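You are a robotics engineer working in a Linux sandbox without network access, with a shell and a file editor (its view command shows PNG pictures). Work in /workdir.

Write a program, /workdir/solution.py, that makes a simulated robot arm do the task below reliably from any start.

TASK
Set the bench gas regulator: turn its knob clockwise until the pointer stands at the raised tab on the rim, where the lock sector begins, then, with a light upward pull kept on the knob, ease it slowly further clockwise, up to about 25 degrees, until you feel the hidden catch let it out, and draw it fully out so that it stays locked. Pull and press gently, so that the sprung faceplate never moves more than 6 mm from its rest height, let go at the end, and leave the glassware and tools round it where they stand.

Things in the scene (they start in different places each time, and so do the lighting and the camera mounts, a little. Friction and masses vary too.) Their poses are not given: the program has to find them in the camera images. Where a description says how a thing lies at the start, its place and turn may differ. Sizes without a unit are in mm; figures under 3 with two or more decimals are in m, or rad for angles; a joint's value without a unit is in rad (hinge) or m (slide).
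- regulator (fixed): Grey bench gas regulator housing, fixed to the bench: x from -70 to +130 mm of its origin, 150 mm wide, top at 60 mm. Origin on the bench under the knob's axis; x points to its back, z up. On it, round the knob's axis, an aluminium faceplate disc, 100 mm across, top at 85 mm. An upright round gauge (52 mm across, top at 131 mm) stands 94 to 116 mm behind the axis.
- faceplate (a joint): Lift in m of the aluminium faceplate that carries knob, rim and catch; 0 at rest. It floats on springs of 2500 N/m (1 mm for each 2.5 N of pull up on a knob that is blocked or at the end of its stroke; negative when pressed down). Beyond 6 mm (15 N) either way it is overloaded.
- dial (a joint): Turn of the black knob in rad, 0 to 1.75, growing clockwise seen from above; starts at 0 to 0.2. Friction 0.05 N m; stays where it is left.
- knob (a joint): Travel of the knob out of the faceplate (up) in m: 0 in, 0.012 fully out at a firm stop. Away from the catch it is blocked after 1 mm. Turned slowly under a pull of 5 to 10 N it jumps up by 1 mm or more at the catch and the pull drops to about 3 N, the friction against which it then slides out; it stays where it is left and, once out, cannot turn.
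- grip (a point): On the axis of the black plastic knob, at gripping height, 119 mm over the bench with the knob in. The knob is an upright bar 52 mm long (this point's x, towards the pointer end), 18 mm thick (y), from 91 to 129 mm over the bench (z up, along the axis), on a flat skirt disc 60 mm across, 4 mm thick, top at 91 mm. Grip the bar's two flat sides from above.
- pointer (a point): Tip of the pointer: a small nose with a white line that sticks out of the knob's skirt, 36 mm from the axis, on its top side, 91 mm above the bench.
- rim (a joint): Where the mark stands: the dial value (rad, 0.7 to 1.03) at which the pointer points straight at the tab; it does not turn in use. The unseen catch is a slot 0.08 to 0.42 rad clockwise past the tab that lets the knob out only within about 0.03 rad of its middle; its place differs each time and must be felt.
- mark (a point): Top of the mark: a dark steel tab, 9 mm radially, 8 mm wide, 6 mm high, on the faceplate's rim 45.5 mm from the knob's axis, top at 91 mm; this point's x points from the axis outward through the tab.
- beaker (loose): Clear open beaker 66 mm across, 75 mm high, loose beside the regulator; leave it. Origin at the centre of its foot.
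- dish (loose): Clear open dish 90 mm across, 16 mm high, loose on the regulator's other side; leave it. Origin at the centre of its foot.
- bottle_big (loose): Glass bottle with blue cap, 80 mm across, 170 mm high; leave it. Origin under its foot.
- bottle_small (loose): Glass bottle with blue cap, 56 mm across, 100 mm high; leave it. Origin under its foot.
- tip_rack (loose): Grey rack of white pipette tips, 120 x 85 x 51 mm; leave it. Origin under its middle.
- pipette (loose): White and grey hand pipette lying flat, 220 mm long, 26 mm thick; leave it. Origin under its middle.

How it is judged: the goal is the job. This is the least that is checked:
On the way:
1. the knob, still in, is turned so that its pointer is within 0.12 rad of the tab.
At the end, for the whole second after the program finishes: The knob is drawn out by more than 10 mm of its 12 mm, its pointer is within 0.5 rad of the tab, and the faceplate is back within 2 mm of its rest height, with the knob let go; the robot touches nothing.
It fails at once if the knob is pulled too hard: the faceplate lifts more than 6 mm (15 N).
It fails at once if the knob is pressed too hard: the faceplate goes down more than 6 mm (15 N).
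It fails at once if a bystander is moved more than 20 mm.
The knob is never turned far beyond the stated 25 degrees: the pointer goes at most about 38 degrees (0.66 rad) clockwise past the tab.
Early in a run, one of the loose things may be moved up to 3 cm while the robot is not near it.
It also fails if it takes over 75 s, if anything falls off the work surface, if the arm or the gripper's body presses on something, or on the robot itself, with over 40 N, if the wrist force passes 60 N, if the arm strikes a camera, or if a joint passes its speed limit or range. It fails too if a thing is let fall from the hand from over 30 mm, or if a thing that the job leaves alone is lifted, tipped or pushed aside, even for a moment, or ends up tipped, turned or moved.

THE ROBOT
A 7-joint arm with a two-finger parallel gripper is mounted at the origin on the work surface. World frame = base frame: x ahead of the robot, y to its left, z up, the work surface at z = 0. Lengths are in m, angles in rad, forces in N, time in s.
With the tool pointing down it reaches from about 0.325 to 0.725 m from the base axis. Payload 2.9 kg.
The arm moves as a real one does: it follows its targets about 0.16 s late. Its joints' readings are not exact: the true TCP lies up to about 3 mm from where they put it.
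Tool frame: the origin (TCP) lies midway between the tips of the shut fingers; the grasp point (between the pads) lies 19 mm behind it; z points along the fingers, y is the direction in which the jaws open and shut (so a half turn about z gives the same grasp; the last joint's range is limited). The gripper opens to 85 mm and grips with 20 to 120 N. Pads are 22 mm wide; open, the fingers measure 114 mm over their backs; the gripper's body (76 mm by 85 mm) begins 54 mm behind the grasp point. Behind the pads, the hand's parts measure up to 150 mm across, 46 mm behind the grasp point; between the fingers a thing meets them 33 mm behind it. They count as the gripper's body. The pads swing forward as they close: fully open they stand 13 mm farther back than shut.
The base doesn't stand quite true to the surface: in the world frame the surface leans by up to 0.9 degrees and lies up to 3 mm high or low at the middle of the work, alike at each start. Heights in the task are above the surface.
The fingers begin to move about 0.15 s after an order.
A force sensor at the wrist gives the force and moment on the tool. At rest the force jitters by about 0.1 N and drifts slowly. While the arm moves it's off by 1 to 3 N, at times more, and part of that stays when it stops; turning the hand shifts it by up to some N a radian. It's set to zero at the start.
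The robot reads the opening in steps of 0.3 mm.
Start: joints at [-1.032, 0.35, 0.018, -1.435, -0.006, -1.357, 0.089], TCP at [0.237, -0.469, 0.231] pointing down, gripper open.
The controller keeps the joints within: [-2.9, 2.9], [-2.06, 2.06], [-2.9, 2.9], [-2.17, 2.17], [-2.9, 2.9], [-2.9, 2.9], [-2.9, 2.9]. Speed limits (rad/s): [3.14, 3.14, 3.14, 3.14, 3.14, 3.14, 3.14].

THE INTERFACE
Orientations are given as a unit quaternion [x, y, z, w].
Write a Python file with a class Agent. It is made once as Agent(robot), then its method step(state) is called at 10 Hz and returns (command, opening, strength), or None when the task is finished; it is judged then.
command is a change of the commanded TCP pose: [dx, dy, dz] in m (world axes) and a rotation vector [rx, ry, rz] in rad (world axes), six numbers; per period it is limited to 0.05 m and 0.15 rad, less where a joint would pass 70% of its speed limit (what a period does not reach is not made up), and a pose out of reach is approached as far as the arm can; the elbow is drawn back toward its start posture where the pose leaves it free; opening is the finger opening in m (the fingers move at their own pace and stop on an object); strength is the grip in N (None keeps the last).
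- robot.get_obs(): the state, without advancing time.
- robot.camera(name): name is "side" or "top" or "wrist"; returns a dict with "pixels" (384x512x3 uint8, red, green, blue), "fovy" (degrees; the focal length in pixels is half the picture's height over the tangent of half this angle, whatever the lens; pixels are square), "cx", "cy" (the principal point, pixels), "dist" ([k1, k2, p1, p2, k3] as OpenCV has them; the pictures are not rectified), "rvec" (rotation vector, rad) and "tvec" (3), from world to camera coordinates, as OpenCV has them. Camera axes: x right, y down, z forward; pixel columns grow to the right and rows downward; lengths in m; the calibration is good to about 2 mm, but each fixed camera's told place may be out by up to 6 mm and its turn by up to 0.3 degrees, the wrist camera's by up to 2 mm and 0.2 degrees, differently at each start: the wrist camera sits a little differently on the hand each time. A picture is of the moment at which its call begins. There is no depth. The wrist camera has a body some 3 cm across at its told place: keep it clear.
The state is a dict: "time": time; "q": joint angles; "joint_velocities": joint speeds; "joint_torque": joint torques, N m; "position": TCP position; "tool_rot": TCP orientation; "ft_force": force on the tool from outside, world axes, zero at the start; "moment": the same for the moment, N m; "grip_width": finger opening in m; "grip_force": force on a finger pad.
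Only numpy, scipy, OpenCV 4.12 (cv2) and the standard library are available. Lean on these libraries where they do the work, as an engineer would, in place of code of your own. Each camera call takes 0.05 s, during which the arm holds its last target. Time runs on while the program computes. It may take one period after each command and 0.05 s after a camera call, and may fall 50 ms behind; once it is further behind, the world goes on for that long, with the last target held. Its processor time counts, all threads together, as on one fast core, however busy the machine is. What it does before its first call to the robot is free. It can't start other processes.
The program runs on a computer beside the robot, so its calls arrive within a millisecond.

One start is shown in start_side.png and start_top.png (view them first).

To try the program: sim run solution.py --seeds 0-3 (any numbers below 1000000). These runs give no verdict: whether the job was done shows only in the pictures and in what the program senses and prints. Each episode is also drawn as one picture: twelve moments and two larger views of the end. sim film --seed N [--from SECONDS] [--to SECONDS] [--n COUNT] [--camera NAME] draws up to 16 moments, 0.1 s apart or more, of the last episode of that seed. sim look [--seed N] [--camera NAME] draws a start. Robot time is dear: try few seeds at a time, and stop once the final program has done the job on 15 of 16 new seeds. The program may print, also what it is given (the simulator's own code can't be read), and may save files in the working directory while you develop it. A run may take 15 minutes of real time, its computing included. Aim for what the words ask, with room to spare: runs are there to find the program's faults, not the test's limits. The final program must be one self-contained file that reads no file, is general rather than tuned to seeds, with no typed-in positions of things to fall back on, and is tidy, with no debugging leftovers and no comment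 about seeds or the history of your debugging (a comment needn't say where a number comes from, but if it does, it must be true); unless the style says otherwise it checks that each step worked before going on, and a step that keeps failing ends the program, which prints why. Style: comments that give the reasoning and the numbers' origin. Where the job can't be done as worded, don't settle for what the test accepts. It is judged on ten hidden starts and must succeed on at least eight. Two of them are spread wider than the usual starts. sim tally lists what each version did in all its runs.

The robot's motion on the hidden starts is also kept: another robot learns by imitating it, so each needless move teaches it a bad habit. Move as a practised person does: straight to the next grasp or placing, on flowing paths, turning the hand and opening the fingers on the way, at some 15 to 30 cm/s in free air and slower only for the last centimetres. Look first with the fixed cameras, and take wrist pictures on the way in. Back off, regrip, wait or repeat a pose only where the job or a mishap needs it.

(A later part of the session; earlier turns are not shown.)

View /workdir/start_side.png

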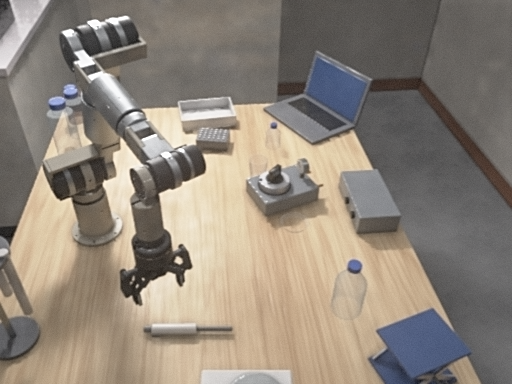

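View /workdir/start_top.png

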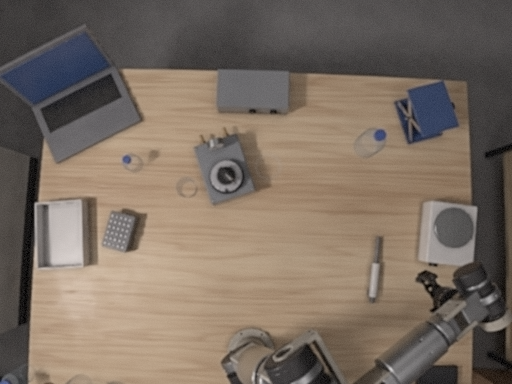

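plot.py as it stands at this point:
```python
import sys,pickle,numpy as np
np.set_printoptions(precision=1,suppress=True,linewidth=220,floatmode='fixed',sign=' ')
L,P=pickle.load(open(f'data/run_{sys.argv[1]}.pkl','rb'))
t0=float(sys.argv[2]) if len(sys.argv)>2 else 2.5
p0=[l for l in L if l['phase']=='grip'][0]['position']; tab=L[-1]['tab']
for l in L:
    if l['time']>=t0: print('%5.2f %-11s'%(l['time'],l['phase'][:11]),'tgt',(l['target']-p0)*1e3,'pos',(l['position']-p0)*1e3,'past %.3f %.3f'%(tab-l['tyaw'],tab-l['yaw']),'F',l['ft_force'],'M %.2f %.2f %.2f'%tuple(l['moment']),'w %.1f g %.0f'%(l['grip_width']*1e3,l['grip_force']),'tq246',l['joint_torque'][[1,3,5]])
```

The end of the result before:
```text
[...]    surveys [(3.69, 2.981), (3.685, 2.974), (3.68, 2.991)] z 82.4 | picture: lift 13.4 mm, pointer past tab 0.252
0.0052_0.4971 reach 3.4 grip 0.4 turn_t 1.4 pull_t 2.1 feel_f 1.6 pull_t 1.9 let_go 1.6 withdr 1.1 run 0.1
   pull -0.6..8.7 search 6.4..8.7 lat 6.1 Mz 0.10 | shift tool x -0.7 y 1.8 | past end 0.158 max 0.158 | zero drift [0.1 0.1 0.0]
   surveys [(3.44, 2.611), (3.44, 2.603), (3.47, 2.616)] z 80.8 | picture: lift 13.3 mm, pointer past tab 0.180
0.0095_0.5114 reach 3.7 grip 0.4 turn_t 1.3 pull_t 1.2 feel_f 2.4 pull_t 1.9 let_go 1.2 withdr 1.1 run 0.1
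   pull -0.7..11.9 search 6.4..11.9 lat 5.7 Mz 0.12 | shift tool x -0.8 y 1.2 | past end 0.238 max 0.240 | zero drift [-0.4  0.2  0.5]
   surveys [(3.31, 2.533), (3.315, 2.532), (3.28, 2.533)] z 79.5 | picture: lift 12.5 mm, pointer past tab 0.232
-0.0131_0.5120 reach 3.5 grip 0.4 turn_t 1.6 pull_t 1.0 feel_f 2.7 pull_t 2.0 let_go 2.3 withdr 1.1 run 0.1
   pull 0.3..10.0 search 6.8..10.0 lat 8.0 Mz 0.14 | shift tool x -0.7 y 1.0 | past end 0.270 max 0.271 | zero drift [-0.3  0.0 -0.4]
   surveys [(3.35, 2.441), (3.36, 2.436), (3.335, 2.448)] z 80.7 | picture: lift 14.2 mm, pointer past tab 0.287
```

```bash
cd /workdir; python3 plot.py 0.0095_0.5114 2.0 | head -110; python3 - <<'E'
import pickle,numpy as np
np.set_printoptions(precision=4,suppress=True,linewidth=200)
L,P=pickle.load(open('data/run_0.0095_0.5114.pkl','rb'))
for l in L[36:100:2]: print(round(l['time'],2),l['q'],l['joint_torque'].round(1))
E
```

```text
 2.05 reach       tgt [ -59.4 -114.1  117.9] pos [ -97.3 -179.5  126.4] past -0.696 -0.535 F [ 0.2  0.5  0.6] M 0.03 -0.00 0.00 w 45.1 g 0 tq246 [-7.5 17.1  1.0]
 2.15 reach       tgt [-46.8 -89.5 113.6] pos [ -85.0 -156.9  124.4] past -0.739 -0.597 F [-0.5  0.5  0.3] M -0.02 -0.01 -0.00 w 45.1 g 0 tq246 [-7.9 17.2  1.0]
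 2.25 reach       tgt [-31.8 -63.5 106.4] pos [ -72.0 -132.4  121.6] past -0.762 -0.656 F [-0.0 -0.4  0.1] M 0.03 -0.01 -0.01 w 45.1 g 0 tq246 [-8.7 17.0  0.9]
 2.40 reach       tgt [-19.1 -40.4  96.7] pos [-55.2 -97.9 116.8] past -0.778 -0.723 F [ 0.5 -0.2 -0.6] M 0.01 0.00 0.01 w 45.1 g 0 tq246 [-8.4 16.9  1.0]
 2.55 reach       tgt [ -9.8 -23.2  84.9] pos [-40.1 -68.5 110.1] past -0.782 -0.760 F [-0.1 -0.1  0.3] M 0.02 0.00 -0.00 w 45.1 g 0 tq246 [-10.0  16.6   0.9]
 2.65 reach       tgt [ -3.7 -11.9  71.3] pos [-29.8 -53.8 102.8] past -0.781 -0.767 F [ 0.3 -0.2  1.1] M 0.02 0.01 0.01 w 45.1 g 0 tq246 [-11.8  16.6   0.9]
 2.75 reach       tgt [-0.5 -5.8 57.4] pos [-19.7 -39.4  92.7] past -0.775 -0.770 F [ 0.3 -0.4  0.5] M -0.02 -0.01 -0.00 w 45.1 g 0 tq246 [-13.6  16.3   0.9]
 2.90 reach       tgt [ 0.6 -3.5 44.9] pos [-10.1 -15.1  77.0] past -0.772 -0.786 F [ 0.6  0.6  1.1] M 0.02 -0.01 -0.01 w 45.1 g 0 tq246 [-13.9  16.1   0.9]
 3.00 reach       tgt [ 0.8 -3.2 34.3] pos [-6.1 -3.3 65.5] past -0.771 -0.792 F [ 0.3  1.7 -0.6] M 0.09 -0.00 0.01 w 45.1 g 0 tq246 [-15.8  13.8   0.9]
 3.10 reach       tgt [ 1.3 -3.3 25.6] pos [-0.9 -2.9 54.8] past -0.770 -0.782 F [ 0.5  0.6  0.3] M 0.05 -0.03 0.00 w 45.1 g 0 tq246 [-16.1   6.2   0.8]
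 3.20 reach       tgt [ 1.3 -2.0 18.3] pos [ 0.7 -7.3 43.2] past -0.770 -0.769 F [ 1.2 -0.1 -0.2] M -0.01 -0.01 0.01 w 45.1 g 0 tq246 [-16.7   7.0   1.0]
 3.30 reach       tgt [  1.2   0.1  12.3] pos [  1.3 -10.2  32.6] past -0.770 -0.762 F [ 1.2 -1.1  0.3] M -0.08 -0.03 -0.01 w 45.1 g 0 tq246 [-17.3   6.8   1.0]
 3.40 reach       tgt [ 1.3  1.2  7.3] pos [ 0.4 -6.9 24.1] past -0.769 -0.767 F [ 1.1  0.3  0.0] M 0.02 -0.04 -0.00 w 45.1 g 0 tq246 [-16.9   6.8   0.9]
 3.50 reach       tgt [ 1.4  1.6  3.2] pos [ 0.4 -4.4 17.2] past -0.769 -0.771 F [ 0.5  0.1 -0.1] M 0.00 -0.02 -0.00 w 45.1 g 0 tq246 [-17.0   6.7   1.0]
 3.60 reach       tgt [ 1.6  1.1 -0.2] pos [ 0.1 -1.6 11.3] past -0.769 -0.772 F [ 0.8  0.6  0.0] M 0.02 0.01 -0.00 w 45.1 g 0 tq246 [-17.1   6.6   0.9]
 3.70 reach       tgt [ 1.9  0.1 -2.3] pos [-0.1  0.0  6.5] past -0.769 -0.772 F [ 0.2  0.2 -0.0] M 0.01 -0.00 0.01 w 45.1 g 0 tq246 [-17.2   6.6   0.9]
 3.80 reach       tgt [ 2.2 -0.9 -2.3] pos [-0.1  0.5  2.7] past -0.769 -0.772 F [ 0.3  0.1  0.0] M 0.03 -0.01 0.00 w 45.1 g 0 tq246 [-17.5   6.6   1.0]
 3.90 grip        tgt [ 2.2 -0.9 -2.3] pos [ 0.0  0.0  0.0] past -0.769 -0.772 F [ 0.2  0.2 -0.5] M 0.02 -0.01 0.00 w 45.1 g 0 tq246 [-17.7   6.8   0.9]
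 4.00 grip        tgt [ 2.2 -0.9 -2.3] pos [-0.2 -1.0 -1.4] past -0.769 -0.772 F [ 0.3 -0.2 -0.2] M 0.01 -0.00 -0.01 w 45.1 g 0 tq246 [-17.5   8.8   0.9]
 4.10 grip        tgt [ 2.2 -0.9 -2.3] pos [-0.9 -1.5 -2.4] past -0.769 -0.772 F [ 0.3 -0.0 -0.3] M 0.01 -0.00 0.00 w 39.2 g 0 tq246 [-17.4  11.8   0.9]
 4.20 grip        tgt [ 2.2 -0.9 -2.3] pos [-1.8 -1.8 -3.2] past -0.769 -0.773 F [ 0.4 -0.2 -0.0] M 0.00 -0.00 -0.00 w 24.4 g 0 tq246 [-17.4  15.6   0.9]
 4.30 turn_to_tab tgt [ 2.2 -1.0 -2.1] pos [-1.7 -3.0 -3.2] past -0.756 -0.771 F [-0.6 -2.5  0.4] M -0.21 0.19 0.00 w 17.2 g 54 tq246 [-17.5  16.1   1.0]
 4.40 turn_to_tab tgt [ 2.1 -1.1 -2.0] pos [-1.6 -2.9 -3.0] past -0.720 -0.771 F [-2.1 -3.1  0.3] M -0.45 0.54 -0.00 w 17.2 g 54 tq246 [-17.8  17.5   1.1]
 4.50 turn_to_tab tgt [ 2.0 -1.2 -2.0] pos [-1.5 -2.9 -2.9] past -0.665 -0.767 F [-3.6 -3.7 -0.3] M -0.59 0.87 0.04 w 17.2 g 54 tq246 [-18.0  18.6   1.1]
 4.60 turn_to_tab tgt [ 1.8 -1.3 -2.0] pos [-1.5 -2.8 -2.9] past -0.596 -0.740 F [-4.1 -3.6 -0.4] M -0.61 0.98 0.03 w 17.2 g 54 tq246 [-18.2  18.9   1.0]
 4.70 turn_to_tab tgt [ 1.7 -1.4 -2.0] pos [-1.4 -2.7 -2.8] past -0.516 -0.696 F [-3.9 -3.6 -0.2] M -0.60 0.97 0.04 w 17.2 g 54 tq246 [-18.2  18.9   0.9]
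 4.80 turn_to_tab tgt [ 1.6 -1.6 -1.8] pos [-1.4 -2.6 -2.8] past -0.429 -0.636 F [-3.8 -3.7  0.3] M -0.57 0.94 0.05 w 17.2 g 54 tq246 [-18.3  18.8   0.7]
 4.90 turn_to_tab tgt [ 1.5 -1.6 -1.9] pos [-1.4 -2.4 -2.8] past -0.340 -0.564 F [-3.7 -2.9 -0.4] M -0.55 0.96 0.04 w 17.2 g 54 tq246 [-18.4  19.0   0.4]
 5.00 turn_to_tab tgt [ 1.4 -1.7 -1.9] pos [-1.4 -2.3 -2.7] past -0.254 -0.483 F [-3.6 -2.3 -0.6] M -0.49 0.85 0.03 w 17.2 g 54 tq246 [-18.5  18.7   0.4]
 5.10 turn_to_tab tgt [ 1.3 -1.8 -2.0] pos [-1.4 -2.1 -2.7] past -0.174 -0.399 F [-3.1 -1.7 -0.9] M -0.45 0.76 0.03 w 17.2 g 54 tq246 [-18.6  18.4   0.2]
 5.20 turn_to_tab tgt [ 1.2 -1.8 -2.0] pos [-1.3 -2.0 -2.6] past -0.104 -0.313 F [-2.9 -2.2 -0.9] M -0.40 0.71 0.05 w 17.2 g 54 tq246 [-18.6  18.3   0.1]
 5.30 turn_to_tab tgt [ 1.1 -1.9 -1.9] pos [-1.2 -1.9 -2.6] past -0.049 -0.233 F [-2.6 -1.9 -0.5] M -0.44 0.64 0.04 w 17.2 g 54 tq246 [-18.7  18.1   0.0]
 5.40 turn_to_tab tgt [ 1.0 -1.9 -2.0] pos [-1.2 -1.7 -2.6] past -0.013 -0.160 F [-2.5 -2.1 -0.9] M -0.49 0.55 0.06 w 17.2 g 54 tq246 [-18.8  18.0  -0.0]
 5.50 turn_to_tab tgt [ 0.9 -2.0 -2.0] pos [-1.1 -1.6 -2.5] past 0.000 -0.100 F [-1.9 -2.4 -0.9] M -0.54 0.50 0.04 w 17.2 g 54 tq246 [-18.8  17.9  -0.1]
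 5.60 pull_taut   tgt [ 0.9 -2.1 -0.5] pos [-1.1 -1.5 -2.5] past 0.000 -0.056 F [-1.5 -2.1 -1.1] M -0.56 0.44 0.05 w 17.2 g 54 tq246 [-18.9  17.8  -0.2]
 5.70 pull_taut   tgt [ 0.8 -2.2  0.2] pos [-1.1 -1.4 -2.2] past 0.000 -0.028 F [-0.9 -2.7 -1.7] M -0.58 0.29 0.04 w 17.2 g 54 tq246 [-19.5  17.9  -0.3]
 5.80 pull_taut   tgt [ 0.8 -2.2  0.3] pos [-1.1 -1.3 -1.6] past 0.000 -0.015 F [-0.4 -2.6 -3.3] M -0.62 0.17 0.04 w 17.2 g 54 tq246 [-22.8  18.0  -0.5]
 5.90 pull_taut   tgt [ 0.8 -2.3  0.4] pos [-1.1 -1.3 -1.2] past 0.000 -0.010 F [ 0.0 -2.7 -4.0] M -0.61 0.03 0.05 w 17.2 g 53 tq246 [-25.8  17.9  -0.6]
 6.00 pull_taut   tgt [ 0.8 -2.4  0.6] pos [-1.0 -1.3 -0.9] past 0.000 -0.008 F [ 0.4 -2.6 -4.1] M -0.59 -0.05 0.05 w 17.2 g 53 tq246 [-28.7  17.7  -0.8]
 6.10 pull_taut   tgt [ 0.8 -2.5  0.7] pos [-1.1 -1.3 -0.8] past 0.000 -0.007 F [ 0.7 -2.4 -4.2] M -0.57 -0.13 0.05 w 17.2 g 53 tq246 [-31.8  17.5  -0.9]
 6.20 pull_taut   tgt [ 0.8 -2.5  0.9] pos [-1.0 -1.3 -0.7] past 0.000 -0.006 F [ 1.0 -1.8 -4.0] M -0.43 -0.19 0.05 w 17.2 g 53 tq246 [-35.1  17.3  -1.0]
 6.30 pull_taut   tgt [ 0.9 -2.6  1.0] pos [-1.0 -1.4 -0.6] past 0.000 -0.005 F [ 0.7 -1.3 -4.0] M -0.31 -0.13 0.05 w 17.2 g 53 tq246 [-38.5  17.4  -1.0]
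 6.40 pull_taut   tgt [ 0.9 -2.6  1.1] pos [-1.0 -1.4 -0.6] past 0.000 -0.005 F [ 0.6 -1.0 -3.9] M -0.19 -0.11 0.05 w 17.2 g 53 tq246 [-42.1  17.3  -1.0]
 6.50 pull_taut   tgt [ 0.9 -2.6  1.1] pos [-1.0 -1.4 -0.4] past 0.000 -0.005 F [ 0.4 -0.4 -4.3] M -0.12 -0.08 0.05 w 17.2 g 53 tq246 [-42.9  17.4  -1.0]
 6.60 pull_taut   tgt [ 0.9 -2.6  1.3] pos [-1.0 -1.4  0.2] past 0.000 -0.005 F [ 0.4 -0.1 -5.1] M -0.08 -0.07 0.05 w 17.2 g 53 tq246 [-43.1  17.5  -1.0]
 6.70 pull_taut   tgt [ 0.9 -2.6  1.3] pos [-1.1 -1.4  0.6] past 0.000 -0.005 F [ 0.5 -0.3 -6.1] M -0.09 -0.06 0.06 w 17.2 g 53 tq246 [-43.6  17.7  -1.0]
 6.80 feel_for_ca tgt [ 0.9 -2.6  1.4] pos [-1.1 -1.4  1.0] past 0.010 -0.005 F [ 0.8  0.1 -6.8] M -0.04 -0.15 0.06 w 17.2 g 53 tq246 [-43.9  17.9  -1.2]
 6.90 feel_for_ca tgt [ 0.9 -2.6  1.4] pos [-1.1 -1.4  1.2] past 0.020 -0.003 F [ 1.4  0.6 -7.3] M 0.07 -0.25 0.08 w 17.2 g 53 tq246 [-44.1  18.4  -1.4]
 7.00 feel_for_ca tgt [ 1.0 -2.6  1.4] pos [-1.1 -1.4  1.3] past 0.030 0.002 F [ 1.5  0.1 -7.8] M 0.03 -0.26 0.09 w 17.2 g 53 tq246 [-44.2  18.2  -1.4]
 7.10 feel_for_ca tgt [ 1.0 -2.6  1.4] pos [-1.1 -1.4  1.6] past 0.040 0.010 F [ 1.3  0.4 -8.3] M 0.10 -0.29 0.08 w 17.2 g 53 tq246 [-43.5  18.4  -1.4]
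 7.20 feel_for_ca tgt [ 1.0 -2.6  1.4] pos [-1.1 -1.3  1.8] past 0.050 0.020 F [ 1.6  0.3 -8.9] M 0.05 -0.32 0.08 w 17.2 g 53 tq246 [-42.5  18.5  -1.5]
 7.30 feel_for_ca tgt [ 1.1 -2.5  1.4] pos [-1.1 -1.3  2.0] past 0.060 0.029 F [ 2.0  0.5 -9.2] M 0.04 -0.32 0.08 w 17.2 g 53 tq246 [-41.2  18.7  -1.5]
 7.40 feel_for_ca tgt [ 1.1 -2.5  1.4] pos [-1.1 -1.3  2.3] past 0.070 0.039 F [ 1.6  0.6 -9.7] M 0.04 -0.31 0.09 w 17.2 g 53 tq246 [-39.5  18.9  -1.4]
 7.50 feel_for_ca tgt [ 1.2 -2.5  1.4] pos [-1.1 -1.3  2.4] past 0.080 0.049 F [  1.2   0.5 -10.3] M 0.05 -0.29 0.11 w 17.2 g 53 tq246 [-37.5  19.1  -1.4]
 7.60 feel_for_ca tgt [ 1.2 -2.5  1.4] pos [-1.1 -1.2  2.7] past 0.090 0.059 F [  1.2   0.8 -10.7] M 0.01 -0.27 0.09 w 17.2 g 53 tq246 [-35.0  19.3  -1.3]
 7.70 feel_for_ca tgt [ 1.2 -2.4  1.4] pos [-1.0 -1.3  2.8] past 0.100 0.070 F [  0.8   1.8 -11.2] M 0.27 -0.17 0.10 w 17.2 g 52 tq246 [-32.3  19.5  -1.3]
 7.80 feel_for_ca tgt [ 1.2 -2.4  1.3] pos [-1.0 -1.4  2.9] past 0.110 0.081 F [  0.5   2.8 -11.7] M 0.45 -0.09 0.08 w 17.2 g 52 tq246 [-29.3  19.8  -1.3]
 7.90 feel_for_ca tgt [ 1.2 -2.2  1.3] pos [-1.0 -1.4  3.1] past 0.120 0.091 F [  0.2   3.6 -11.9] M 0.55 -0.01 0.11 w 17.2 g 52 tq246 [-25.8  20.0  -1.2]
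 8.00 feel_for_ca tgt [ 1.2 -2.1  1.3] pos [-0.9 -1.4  3.2] past 0.130 0.101 F [ -0.5   4.2 -12.2] M 0.64 0.07 0.09 w 17.2 g 52 tq246 [-22.1  20.3  -1.1]
 8.10 feel_for_ca tgt [ 1.1 -2.0  1.3] pos [-0.9 -1.4  3.0] past 0.140 0.111 F [ -0.9   4.2 -11.6] M 0.72 0.14 0.11 w 17.2 g 52 tq246 [-23.1  20.2  -1.0]
 8.20 feel_for_ca tgt [ 1.1 -1.9  1.4] pos [-0.8 -1.4  2.6] past 0.150 0.121 F [ -1.2   4.6 -10.7] M 0.81 0.24 0.09 w 17.2 g 52 tq246 [-22.8  20.0  -1.0]
 8.30 feel_for_ca tgt [ 1.0 -1.7  1.5] pos [-0.8 -1.4  2.4] past 0.160 0.131 F [-1.5  5.2 -9.8] M 0.88 0.27 0.10 w 17.2 g 52 tq246 [-22.6  19.9  -0.9]
 8.40 feel_for_ca tgt [ 1.0 -1.5  1.4] pos [-0.8 -1.3  2.3] past 0.170 0.141 F [ -1.7   5.0 -10.0] M 0.86 0.25 0.10 w 17.2 g 52 tq246 [-22.5  19.8  -1.0]
 8.50 feel_for_ca tgt [ 0.9 -1.4  1.4] pos [-0.8 -1.4  2.4] past 0.180 0.151 F [ -1.8   4.9 -10.0] M 0.86 0.25 0.12 w 17.2 g 52 tq246 [-22.4  19.8  -1.1]
 8.60 feel_for_ca tgt [ 0.9 -1.3  1.4] pos [-0.7 -1.3  2.3] past 0.190 0.161 F [ -1.4   4.6 -10.1] M 0.87 0.22 0.11 w 17.2 g 52 tq246 [-22.4  19.7  -1.1]
 8.70 feel_for_ca tgt [ 0.8 -1.1  1.4] pos [-0.7 -1.3  2.3] past 0.200 0.171 F [-1.1  4.7 -9.7] M 0.88 0.19 0.11 w 17.2 g 53 tq246 [-22.3  19.5  -1.0]
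 8.80 feel_for_ca tgt [ 0.8 -1.0  1.5] pos [-0.7 -1.3  2.2] past 0.210 0.182 F [-1.0  4.7 -9.4] M 0.88 0.20 0.12 w 17.2 g 53 tq246 [-22.2  19.5  -1.1]
 8.90 feel_for_ca tgt [ 0.8 -0.8  1.5] pos [-0.7 -1.3  2.1] past 0.220 0.192 F [-0.8  4.8 -9.3] M 0.87 0.17 0.10 w 17.2 g 53 tq246 [-22.2  19.3  -1.1]
 9.00 feel_for_ca tgt [ 0.7 -0.7  1.4] pos [-0.7 -1.3  2.1] past 0.230 0.202 F [-0.7  4.4 -9.4] M 0.86 0.13 0.11 w 17.2 g 53 tq246 [-22.2  19.2  -1.2]
 9.10 feel_for_ca tgt [ 0.7 -0.6  1.6] pos [-0.7 -1.2  2.1] past 0.240 0.212 F [-0.5  4.2 -8.8] M 0.85 0.10 0.10 w 17.2 g 53 tq246 [-22.1  19.1  -1.4]
 9.20 pull_taut   tgt [ 0.7 -0.4  3.1] pos [-0.5 -1.3  2.9] past 0.240 0.222 F [-1.4  4.8 -3.1] M 0.93 0.32 0.05 w 17.2 g 53 tq246 [-21.4  16.8  -0.9]
 9.30 pull_taut   tgt [ 0.6 -0.3  4.3] pos [-0.5 -1.2  2.9] past 0.240 0.231 F [-0.9  4.0 -3.6] M 0.81 0.26 0.06 w 17.2 g 53 tq246 [-22.9  17.6  -1.1]
 9.40 pull_taut   tgt [ 0.6 -0.2  4.6] pos [-0.6 -1.2  3.0] past 0.240 0.236 F [-0.5  4.1 -4.0] M 0.83 0.15 0.07 w 17.2 g 53 tq246 [-26.8  17.1  -1.1]
 9.50 pull_taut   tgt [ 0.6 -0.1  4.9] pos [-0.6 -1.2  3.4] past 0.240 0.238 F [ 0.1  4.2 -3.9] M 0.88 -0.01 0.05 w 17.2 g 53 tq246 [-30.9  16.8  -1.4]
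 9.60 pull_taut   tgt [ 0.6  0.1  5.2] pos [-0.6 -1.2  3.6] past 0.240 0.239 F [ 0.9  4.4 -3.9] M 0.91 -0.18 0.07 w 17.2 g 53 tq246 [-35.1  16.3  -1.7]
 9.70 pull_taut   tgt [ 0.7  0.2  5.4] pos [-0.6 -1.1  3.7] past 0.240 0.239 F [ 2.1  2.8 -3.8] M 0.58 -0.45 0.05 w 17.2 g 53 tq246 [-39.7  15.9  -2.0]
 9.80 pull_taut   tgt [ 0.8  0.2  5.4] pos [-0.7 -1.0  3.7] past 0.240 0.240 F [ 3.4  0.9 -4.1] M 0.21 -0.73 0.05 w 17.2 g 53 tq246 [-42.8  15.6  -2.3]
 9.90 pull_taut   tgt [ 0.8  0.2  5.9] pos [-0.7 -1.0  4.5] past 0.240 0.239 F [ 2.9  0.5 -3.9] M 0.12 -0.70 0.04 w 17.2 g 53 tq246 [-41.8  15.3  -2.2]
10.00 pull_taut   tgt [ 0.9  0.2  6.6] pos [-0.7 -1.0  5.2] past 0.240 0.239 F [ 3.2  0.2 -3.9] M 0.06 -0.68 0.03 w 17.2 g 53 tq246 [-41.9  15.3  -2.1]
10.10 pull_taut   tgt [ 1.0  0.2  7.2] pos [-0.7 -1.0  5.9] past 0.240 0.239 F [ 3.4  0.8 -4.2] M 0.10 -0.71 0.02 w 17.2 g 53 tq246 [-41.8  15.9  -2.2]
10.20 pull_taut   tgt [ 1.1  0.3  7.9] pos [-0.7 -1.0  6.5] past 0.240 0.239 F [ 3.4  0.9 -3.9] M 0.07 -0.69 0.02 w 17.2 g 53 tq246 [-42.0  15.6  -2.2]
10.30 pull_taut   tgt [ 1.2  0.3  8.6] pos [-0.7 -1.0  7.3] past 0.240 0.239 F [ 2.9  0.6 -4.1] M 0.07 -0.63 0.03 w 17.2 g 53 tq246 [-41.8  15.9  -2.1]
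10.40 pull_taut   tgt [ 1.3  0.3  9.3] pos [-0.7 -0.9  8.0] past 0.240 0.239 F [ 2.7  0.7 -4.0] M 0.04 -0.59 0.03 w 17.2 g 53 tq246 [-41.8  16.0  -2.0]
10.50 pull_taut   tgt [  1.3   0.3  10.0] pos [-0.7 -0.9  8.7] past 0.240 0.239 F [ 2.3  0.3 -4.0] M 0.03 -0.56 0.03 w 17.2 g 53 tq246 [-41.9  16.1  -1.9]
10.60 pull_taut   tgt [  1.4   0.3  10.7] pos [-0.7 -1.0  9.4] past 0.240 0.239 F [ 2.3  0.4 -4.1] M 0.04 -0.52 0.03 w 17.2 g 53 tq246 [-41.9  16.3  -1.8]
10.70 pull_taut   tgt [  1.4   0.3  11.4] pos [-0.6 -1.0 10.0] past 0.240 0.239 F [ 2.1  0.4 -4.1] M 0.01 -0.46 0.02 w 17.2 g 53 tq246 [-41.9  16.4  -1.7]
10.80 pull_taut   tgt [  1.5   0.3  12.0] pos [-0.6 -0.9 10.7] past 0.240 0.239 F [ 1.8  0.2 -4.1] M 0.01 -0.40 0.02 w 17.2 g 53 tq246 [-41.9  16.6  -1.6]
10.90 pull_taut   tgt [  1.5   0.4  12.3] pos [-0.6 -0.9 11.2] past 0.240 0.239 F [ 1.6  0.5 -5.2] M 0.02 -0.42 0.03 w 17.2 g 53 tq246 [-42.7  17.1  -1.7]
11.00 pull_taut   tgt [  1.6   0.4  12.3] pos [-0.6 -0.9 11.6] past 0.240 0.239 F [ 2.0  0.5 -6.3] M 0.03 -0.44 0.03 w 17.2 g 53 tq246 [-43.2  17.4  -1.7]
11.10 let_go      tgt [  1.6   0.4  10.8] pos [-0.6 -0.9 11.9] past 0.240 0.239 F [ 1.8  0.5 -6.9] M 0.02 -0.43 0.05 w 17.2 g 53 tq246 [-43.7  17.7  -1.6]
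11.20 let_go      tgt [ 1.7  0.4  9.6] pos [-0.6 -0.9 12.0] past 0.240 0.239 F [ 1.5  0.4 -7.1] M 0.01 -0.36 0.02 w 17.2 g 53 tq246 [-43.0  17.6  -1.4]
11.30 let_go      tgt [ 1.7  0.4  9.3] pos [-0.6 -0.9 12.0] past 0.240 0.239 F [ 1.1  0.3 -6.9] M -0.03 -0.29 0.04 w 17.2 g 53 tq246 [-40.2  16.3  -0.4]
11.40 let_go      tgt [ 1.7  0.4  9.2] pos [-0.5 -0.9 12.0] past 0.240 0.239 F [ 0.4  0.3 -6.7] M -0.04 -0.17 0.03 w 17.2 g 53 tq246 [-37.4  14.7   0.8]
11.50 let_go      tgt [ 1.7  0.4  9.2] pos [-0.5 -0.9 11.9] past 0.240 0.239 F [ 0.1 -0.2 -6.7] M -0.12 0.00 0.02 w 17.2 g 53 tq246 [-35.1  13.2   1.0]
11.60 let_go      tgt [ 1.6  0.4  9.1] pos [-0.4 -0.8 11.9] past 0.240 0.239 F [-1.4 -0.9 -6.6] M -0.29 0.30 0.01 w 17.2 g 53 tq246 [-33.1  11.8   1.6]
11.70 let_go      tgt [ 1.5  0.3  9.1] pos [-0.3 -0.7 11.8] past 0.240 0.238 F [-3.1 -1.6 -6.6] M -0.47 0.67 -0.00 w 17.2 g 53 tq246 [-31.2  10.4   2.3]
11.80 let_go      tgt [ 1.4  0.3  9.3] pos [-0.3 -0.7 11.6] past 0.240 0.238 F [-3.8 -2.4 -5.6] M -0.62 0.88 -0.01 w 17.2 g 53 tq246 [-29.7  10.3   2.7]
11.90 let_go      tgt [ 1.3  0.2  9.3] pos [-0.3 -0.7 11.2] past 0.240 0.238 F [-4.0 -3.1 -4.8] M -0.74 0.93 -0.02 w 17.2 g 53 tq246 [-28.7  10.2   2.9]
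12.00 let_go      tgt [ 1.2  0.1  9.3] pos [-0.4 -0.7 11.0] past 0.240 0.238 F [-3.6 -3.2 -4.4] M -0.79 0.88 -0.01 w 17.2 g 53 tq246 [-29.2  10.0   2.8]
12.10 let_go      tgt [ 1.1 -0.0  9.3] pos [-0.4 -0.7 10.9] past 0.240 0.238 F [-3.5 -3.5 -4.1] M -0.82 0.85 -0.01 w 17.2 g 53 tq246 [-29.9   9.9   2.8]
12.20 let_go      tgt [ 0.9 -0.1  9.3] pos [-0.4 -0.7 10.7] past 0.240 0.238 F [-3.3 -3.3 -3.7] M -0.82 0.82 -0.02 w 17.2 g 53 tq246 [-30.2   9.7   2.7]
12.30 withdraw    tgt [ 0.9 -0.1  9.3] pos [-0.4 -0.7 10.5] past 0.240 0.238 F [-3.3 -3.3 -3.1] M -0.81 0.82 -0.01 w 17.2 g 53 tq246 [-30.3   9.5   2.7]
12.40 withdraw    tgt [ 0.9 -0.1  9.3] pos [-0.4 -0.7 10.3] past 0.240 0.238 F [-3.0 -3.2 -2.5] M -0.79 0.76 -0.01 w 17.2 g 53 tq246 [-30.5   9.3   2.6]
12.50 withdraw    tgt [ 0.9 -0.1 13.6] pos [  1.5   0.8  10.5] past 0.240 0.237 F [ 0.0  0.3  0.9] M 0.05 0.02 0.00 w 23.2 g 0 tq246 [-30.6   8.7   0.8]
12.60 withdraw    tgt [ 0.9 -0.1 24.8] pos [  0.7   3.2  10.3] past 0.240 0.232 F [-1.2  0.1  0.5] M -0.01 0.10 0.01 w 38.0 g 0 tq246 [-35.5   9.9  -0.8]
12.70 withdraw    tgt [ 0.9 -0.1 40.1] pos [-1.6  3.7 10.9] past 0.240 0.230 F [ 0.3  0.4 -0.6] M 0.02 -0.01 0.01 w 44.8 g 0 tq246 [-42.4  17.3  -1.0]
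12.80 withdraw    tgt [ 0.9 -0.1 56.8] pos [-3.4  2.8 18.6] past 0.240 0.231 F [ 0.1 -0.2 -1.0] M -0.01 0.02 0.01 w 45.1 g 0 tq246 [-41.5  17.1  -0.9]
12.90 withdraw    tgt [ 0.9 -0.1 72.2] pos [-2.1  1.7 32.4] past 0.240 0.234 F [ 0.2 -0.3  0.3] M 0.00 0.00 -0.01 w 45.1 g 0 tq246 [-39.4  16.6  -1.0]
13.00 withdraw    tgt [ 0.9 -0.1 83.4] pos [-1.4  0.3 47.9] past 0.240 0.236 F [ 0.6  0.2  0.2] M -0.01 -0.02 0.01 w 45.1 g 0 tq246 [-38.6  16.7  -1.0]
13.10 withdraw    tgt [ 0.9 -0.1 87.7] pos [-0.8 -1.2 63.0] past 0.240 0.239 F [ 0.1  0.3  0.2] M -0.01 0.00 -0.01 w 45.1 g 0 tq246 [-37.4  16.4  -0.9]
3.8 [ 0.0944  0.4718  0.2676 -1.6146 -0.1455 -1.0766  0.2408] [  2.2 -17.5  -2.3   6.6   0.6   1.   -0.1]
4.0 [ 0.1069  0.4784  0.2471 -1.615  -0.1369 -1.068   0.231 ] [  2.6 -17.5  -2.2   8.8   0.6   0.9  -0.1]
4.2 [ 0.1192  0.4811  0.2292 -1.6151 -0.1281 -1.0664  0.2227] [  2.4 -17.4  -2.4  15.6   0.6   0.9  -0.1]
4.4 [ 0.1303  0.4832  0.2116 -1.6107 -0.12   -1.0671  0.216 ] [  3.9 -17.8  -1.4  17.5   0.9   1.1  -0.1]
4.6 [ 0.1468  0.4861  0.189  -1.6049 -0.1083 -1.0675  0.2365] [  4.2 -18.2  -1.2  18.9   0.9   1.    0.2]
4.8 [ 0.1719  0.4906  0.1549 -1.5969 -0.0903 -1.0674  0.326 ] [  3.9 -18.3  -1.6  18.8   0.8   0.7   0.2]
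5.0 [ 0.2018  0.4967  0.1136 -1.5869 -0.068  -1.0682  0.461 ] [  3.5 -18.5  -2.1  18.7   0.8   0.4   0.2]
5.2 [ 0.2319  0.5036  0.072  -1.5767 -0.0449 -1.069   0.6127] [  3.2 -18.6  -2.6  18.3   0.8   0.1   0.1]
5.4 [ 0.2568  0.5099  0.0373 -1.5681 -0.0252 -1.07    0.7509] [  3.3 -18.8  -2.6  18.    0.9  -0.    0.2]
5.6 [ 0.2726  0.514   0.0151 -1.5625 -0.0123 -1.0708  0.8448] [  3.5 -18.9  -2.6  17.8   1.   -0.2   0.1]
5.8 [ 0.2774  0.5148  0.0081 -1.559  -0.0077 -1.074   0.8822] [  3.8 -22.8  -2.6  18.    1.1  -0.5   0.2]
6.0 [ 0.2776  0.5149  0.0076 -1.557  -0.007  -1.077   0.8894] [  3.8 -28.7  -2.6  17.7   1.2  -0.8   0.1]
6.2 [ 0.2777  0.5149  0.0074 -1.5561 -0.0069 -1.0782  0.8909] [  3.3 -35.1  -3.   17.3   1.2  -1.    0.2]
6.4 [ 0.2779  0.5149  0.007  -1.556  -0.0066 -1.0784  0.8912] [  2.3 -42.1  -3.7  17.3   1.   -1.    0.1]
6.6 [ 0.2779  0.5134  0.0068 -1.556  -0.0065 -1.0789  0.8914] [  0.9 -43.1  -4.2  17.5   0.8  -1.    0.2]
6.8 [ 0.278   0.512   0.0067 -1.5561 -0.0064 -1.0794  0.8915] [ -0.7 -43.9  -4.5  17.9   0.5  -1.2   0.2]
7.0 [ 0.2793  0.5116  0.0055 -1.5557 -0.0063 -1.0801  0.898 ] [  0.  -44.2  -4.8  18.2   0.6  -1.4   0.2]
7.2 [ 0.2816  0.5117  0.0021 -1.5545 -0.0043 -1.0811  0.9144] [  0.9 -42.5  -4.9  18.5   0.3  -1.5   0.2]
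7.4 [ 0.2842  0.5117 -0.0014 -1.5534 -0.0024 -1.0818  0.9327] [  1.2 -39.5  -5.   18.9   0.3  -1.4   0.2]
7.6 [ 0.2863  0.5117 -0.0044 -1.5524 -0.0007 -1.0825  0.9512] [  1.1 -35.   -5.4  19.3   0.3  -1.3   0.2]
7.8 [ 0.2866  0.5118 -0.0064 -1.5515  0.0023 -1.083   0.9699] [  1.1 -29.3  -6.5  19.8  -0.3  -1.3   0.2]
8.0 [ 0.2883  0.5118 -0.009  -1.5508  0.0038 -1.0832  0.9888] [  0.5 -22.1  -7.3  20.3  -0.6  -1.1   0.2]
8.2 [ 0.2903  0.5138 -0.0117 -1.5495  0.0051 -1.0835  1.008 ] [  0.1 -22.8  -7.9  20.   -0.9  -1.    0.2]
8.4 [ 0.2922  0.5151 -0.0142 -1.5487  0.0062 -1.0836  1.0273] [  0.  -22.5  -8.   19.8  -0.9  -1.    0.2]
8.6 [ 0.294   0.5157 -0.0165 -1.5481  0.0072 -1.0837  1.0469] [  0.  -22.4  -8.   19.7  -0.9  -1.1   0.2]
8.8 [ 0.2957  0.5163 -0.0187 -1.5477  0.0082 -1.0834  1.0665] [ -0.  -22.2  -8.   19.5  -0.9  -1.1   0.2]
9.0 [ 0.2972  0.5168 -0.0207 -1.5473  0.009  -1.0833  1.0863] [  0.1 -22.2  -7.9  19.2  -0.8  -1.2   0.2]
9.2 [ 0.2988  0.5166 -0.0227 -1.5454  0.0096 -1.0855  1.1063] [  0.  -21.4  -7.6  16.8  -0.5  -0.9   0.1]
9.4 [ 0.2993  0.5168 -0.0233 -1.5449  0.0101 -1.086   1.1192] [ -0.2 -26.8  -6.   17.1  -0.6  -1.1   0.2]
9.6 [ 0.2993  0.5167 -0.0233 -1.5433  0.01   -1.0886  1.1227] [ -2.1 -35.1  -1.5  16.3  -1.3  -1.7   0.2]
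9.8 [ 0.2981  0.5166 -0.0211 -1.5429  0.0091 -1.0901  1.1243] [ -2.4 -42.8   0.5  15.6  -2.2  -2.3   0.1]
10.0 [ 0.2956  0.5137 -0.0173 -1.5429  0.0066 -1.0923  1.1258] [ -2.1 -41.9   0.9  15.3  -1.9  -2.1   0.1]
```

```bash
cd /workdir; python3 - <<'E'
import pickle,numpy as np,glob,os
np.set_printoptions(precision=3,suppress=True,linewidth=200)
for f in sorted(glob.glob('data/run_*'),key=os.path.getmtime):
    L,P=pickle.load(open(f,'rb')); i=[k for k,l in enumerate(L) if l['phase']=='grip'][0]; p=L[i+7]['position']
    print(f,p,[tuple(((l['position']-p)*1e3).round().astype(int).tolist()) for l in L[i-11:i+4]])
L,P=pickle.load(open('data/run_0.0095_0.5114.pkl','rb'))
for l in L[14:38]: print(round(l['time'],2),l['q'],l['joint_velocities'],l['joint_torque'].round(1))
E
```

```text
data/run_0.0197_0.5055.pkl [0.536 0.016 0.099] [(-29, -27, 102), (-16, -10, 88), (-8, -4, 72), (-3, -3, 63), (-1, -2, 51), (-1, -3, 40), (-1, -1, 30), (-1, 1, 23), (-1, 2, 16), (-1, 3, 11), (-1, 3, 7), (-1, 3, 3), (-1, 3, 1), (-1, 3, 0), (-2, 2, -1)]
data/run_-0.0015_0.5097.pkl [ 0.524 -0.141  0.102] [(-29, -31, 105), (-14, -10, 91), (-6, -5, 81), (-2, -3, 63), (-2, -3, 52), (-3, -5, 41), (-3, -7, 31), (-3, -5, 24), (-1, -2, 17), (0, 0, 12), (0, 2, 7), (1, 3, 4), (1, 3, 2), (0, 3, 1), (0, 3, 0)]
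data/run_0.0101_0.4883.pkl [ 0.531 -0.009  0.101] [(-11, -12, 84), (-5, -6, 73), (0, -3, 61), (1, -3, 48), (0, -3, 38), (0, -4, 29), (0, -3, 21), (1, -1, 15), (1, 1, 10), (1, 2, 6), (1, 3, 3), (1, 2, 1), (0, 2, 0), (-1, 1, -1), (-1, 1, -1)]
data/run_0.0052_0.4971.pkl [0.559 0.005 0.099] [(-24, -32, 98), (-11, -15, 83), (-6, -7, 72), (0, -4, 61), (1, -2, 49), (1, -2, 38), (1, -3, 29), (1, -4, 21), (1, -5, 15), (1, -4, 10), (1, -1, 6), (1, 1, 3), (1, 2, 1), (0, 2, 0), (-1, 2, -1)]
data/run_0.0095_0.5114.pkl [0.536 0.108 0.097] [(-18, -37, 96), (-9, -12, 80), (-5, 0, 68), (1, 0, 58), (2, -4, 46), (3, -7, 36), (2, -4, 27), (2, -2, 20), (2, 1, 14), (1, 3, 9), (1, 3, 6), (1, 3, 3), (1, 2, 1), (1, 1, 0), (0, 1, 0)]
data/run_-0.0131_0.5120.pkl [ 0.587 -0.004  0.098] [(-19, -26, 93), (-7, -7, 77), (-2, -3, 67), (2, -3, 56), (2, -4, 44), (2, -6, 34), (1, -3, 26), (1, 1, 19), (1, 3, 14), (1, 4, 9), (2, 3, 5), (2, 2, 3), (1, 2, 1), (0, 1, 0), (0, 1, -1)]
1.45 [-0.589  0.097  0.18  -1.75  -0.024 -1.295  0.153] [ 0.442 -0.07   0.231 -0.089 -0.012  0.019 -0.169] [  2.4 -23.8   2.6   7.3  -2.1   0.9  -0.1]
1.55 [-0.545  0.092  0.203 -1.757 -0.025 -1.293  0.136] [ 0.444 -0.026  0.232 -0.044 -0.02   0.017 -0.174] [  2.4 -23.5   2.6   7.3  -2.1   1.   -0.1]
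1.65 [-0.5    0.091  0.226 -1.759 -0.028 -1.292  0.119] [ 0.443  0.002  0.23  -0.004 -0.026  0.015 -0.168] [  2.5 -19.5   2.6   7.5  -2.1   0.9  -0.1]
1.75 [-0.456  0.091  0.249 -1.759 -0.031 -1.29   0.103] [ 0.448  0.014  0.224  0.005 -0.043  0.007 -0.153] [ 2.3 -6.2  2.7 12.4 -2.1  1.  -0.1]
1.85 [-0.411  0.098  0.271 -1.758 -0.036 -1.291  0.089] [ 0.441  0.1    0.218  0.06  -0.054 -0.034 -0.125] [ 2.4 -7.2  2.7 17.7 -2.2  1.  -0.1]
1.95 [-0.367  0.11   0.292 -1.748 -0.042 -1.292  0.079] [ 0.44   0.148  0.194  0.127 -0.073  0.011 -0.087] [ 2.3 -7.1  2.7 17.1 -2.1  0.9 -0.1]
2.05 [-0.323  0.127  0.31  -1.733 -0.05  -1.291  0.073] [ 0.437  0.191  0.165  0.167 -0.089  0.007 -0.039] [ 2.3 -7.5  2.7 17.1 -2.1  1.  -0.1]
2.15 [-0.28   0.148  0.325 -1.715 -0.06  -1.29   0.071] [ 0.42   0.234  0.165  0.202 -0.123 -0.004  0.   ] [ 3.1 -7.9  3.5 17.2 -2.   1.  -0.1]
2.25 [-0.236  0.173  0.343 -1.693 -0.072 -1.289  0.075] [ 0.438  0.275  0.167  0.235 -0.125  0.012  0.087] [ 2.2 -8.7  2.7 17.  -2.1  0.9  0.1]
2.4 [-0.174  0.211  0.362 -1.661 -0.089 -1.286  0.093] [ 0.4    0.272  0.106  0.227 -0.129 -0.035  0.193] [ 2.2 -8.4  2.9 16.9 -2.1  1.   0.1]
2.55 [-0.124  0.253  0.379 -1.629 -0.107 -1.281  0.124] [ 0.318  0.294  0.037  0.222 -0.129  0.05   0.245] [  2.1 -10.    2.6  16.6  -2.1   0.9   0.1]
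2.65 [-0.093  0.285  0.38  -1.607 -0.121 -1.274  0.151] [ 0.291  0.346  0.025  0.208 -0.138  0.106  0.297] [  2.4 -11.8   3.1  16.6  -2.1   0.9   0.1]
2.75 [-0.064  0.32   0.381 -1.589 -0.135 -1.261  0.18 ] [ 0.305  0.336 -0.011  0.14  -0.151  0.162  0.284] [  3.9 -13.6   0.4  16.3  -2.    0.9   0.1]
2.9 [-0.016  0.361  0.378 -1.575 -0.148 -1.233  0.212] [ 0.31   0.231 -0.059  0.049 -0.07   0.187  0.174] [  2.1 -13.9  -2.1  16.1  -2.1   0.9   0.1]
3.0 [ 0.004  0.384  0.377 -1.574 -0.153 -1.212  0.228] [ 0.183  0.216 -0.112 -0.005 -0.031  0.237  0.126] [ -0.1 -15.8  -4.   13.8  -2.4   0.9   0.1]
3.1 [ 0.019  0.403  0.359 -1.574 -0.156 -1.187  0.237] [ 0.13   0.17  -0.234 -0.037 -0.023  0.257  0.068] [  1.9 -16.1  -2.4   6.2  -2.1   0.8   0.1]
3.2 [ 0.027  0.419  0.339 -1.583 -0.157 -1.164  0.242] [ 0.028  0.143 -0.135 -0.105  0.007  0.233  0.023] [  2.3 -16.7  -1.9   7.   -1.9   1.    0.1]
3.3 [ 0.033  0.432  0.325 -1.593 -0.157 -1.143  0.243] [ 0.135  0.118 -0.126 -0.089  0.     0.16   0.008] [  5.5 -17.3  -0.6   6.8  -1.4   1.    0.1]
3.4 [ 0.048  0.443  0.313 -1.6   -0.157 -1.126  0.244] [ 0.146  0.097 -0.118 -0.065 -0.001  0.18   0.01 ] [  2.2 -16.9  -2.2   6.8  -0.5   0.9   0.1]
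3.5 [ 0.062  0.452  0.302 -1.606 -0.157 -1.109  0.245] [ 0.139  0.084 -0.119 -0.047  0.012  0.146  0.003] [  2.3 -17.   -2.1   6.7   0.7   1.    0.1]
3.6 [ 0.075  0.459  0.29  -1.61  -0.153 -1.096  0.245] [ 0.119  0.072 -0.114 -0.033  0.041  0.119  0.   ] [  2.1 -17.1  -2.3   6.6   0.6   0.9   0.1]
3.7 [ 0.086  0.466  0.279 -1.613 -0.149 -1.085  0.244] [ 0.098  0.062 -0.112 -0.024  0.039  0.099 -0.028] [  2.1 -17.2  -2.3   6.6   0.6   0.9  -0.1]
3.8 [ 0.094  0.472  0.268 -1.615 -0.145 -1.077  0.241] [ 0.076  0.049 -0.109 -0.012  0.041  0.075 -0.043] [  2.2 -17.5  -2.3   6.6   0.6   1.   -0.1]
3.9 [ 0.101  0.476  0.257 -1.615 -0.141 -1.071  0.236] [ 0.061  0.032 -0.102  0.001  0.042  0.042 -0.052] [  2.3 -17.7  -2.4   6.8   0.6   0.9  -0.1]
```

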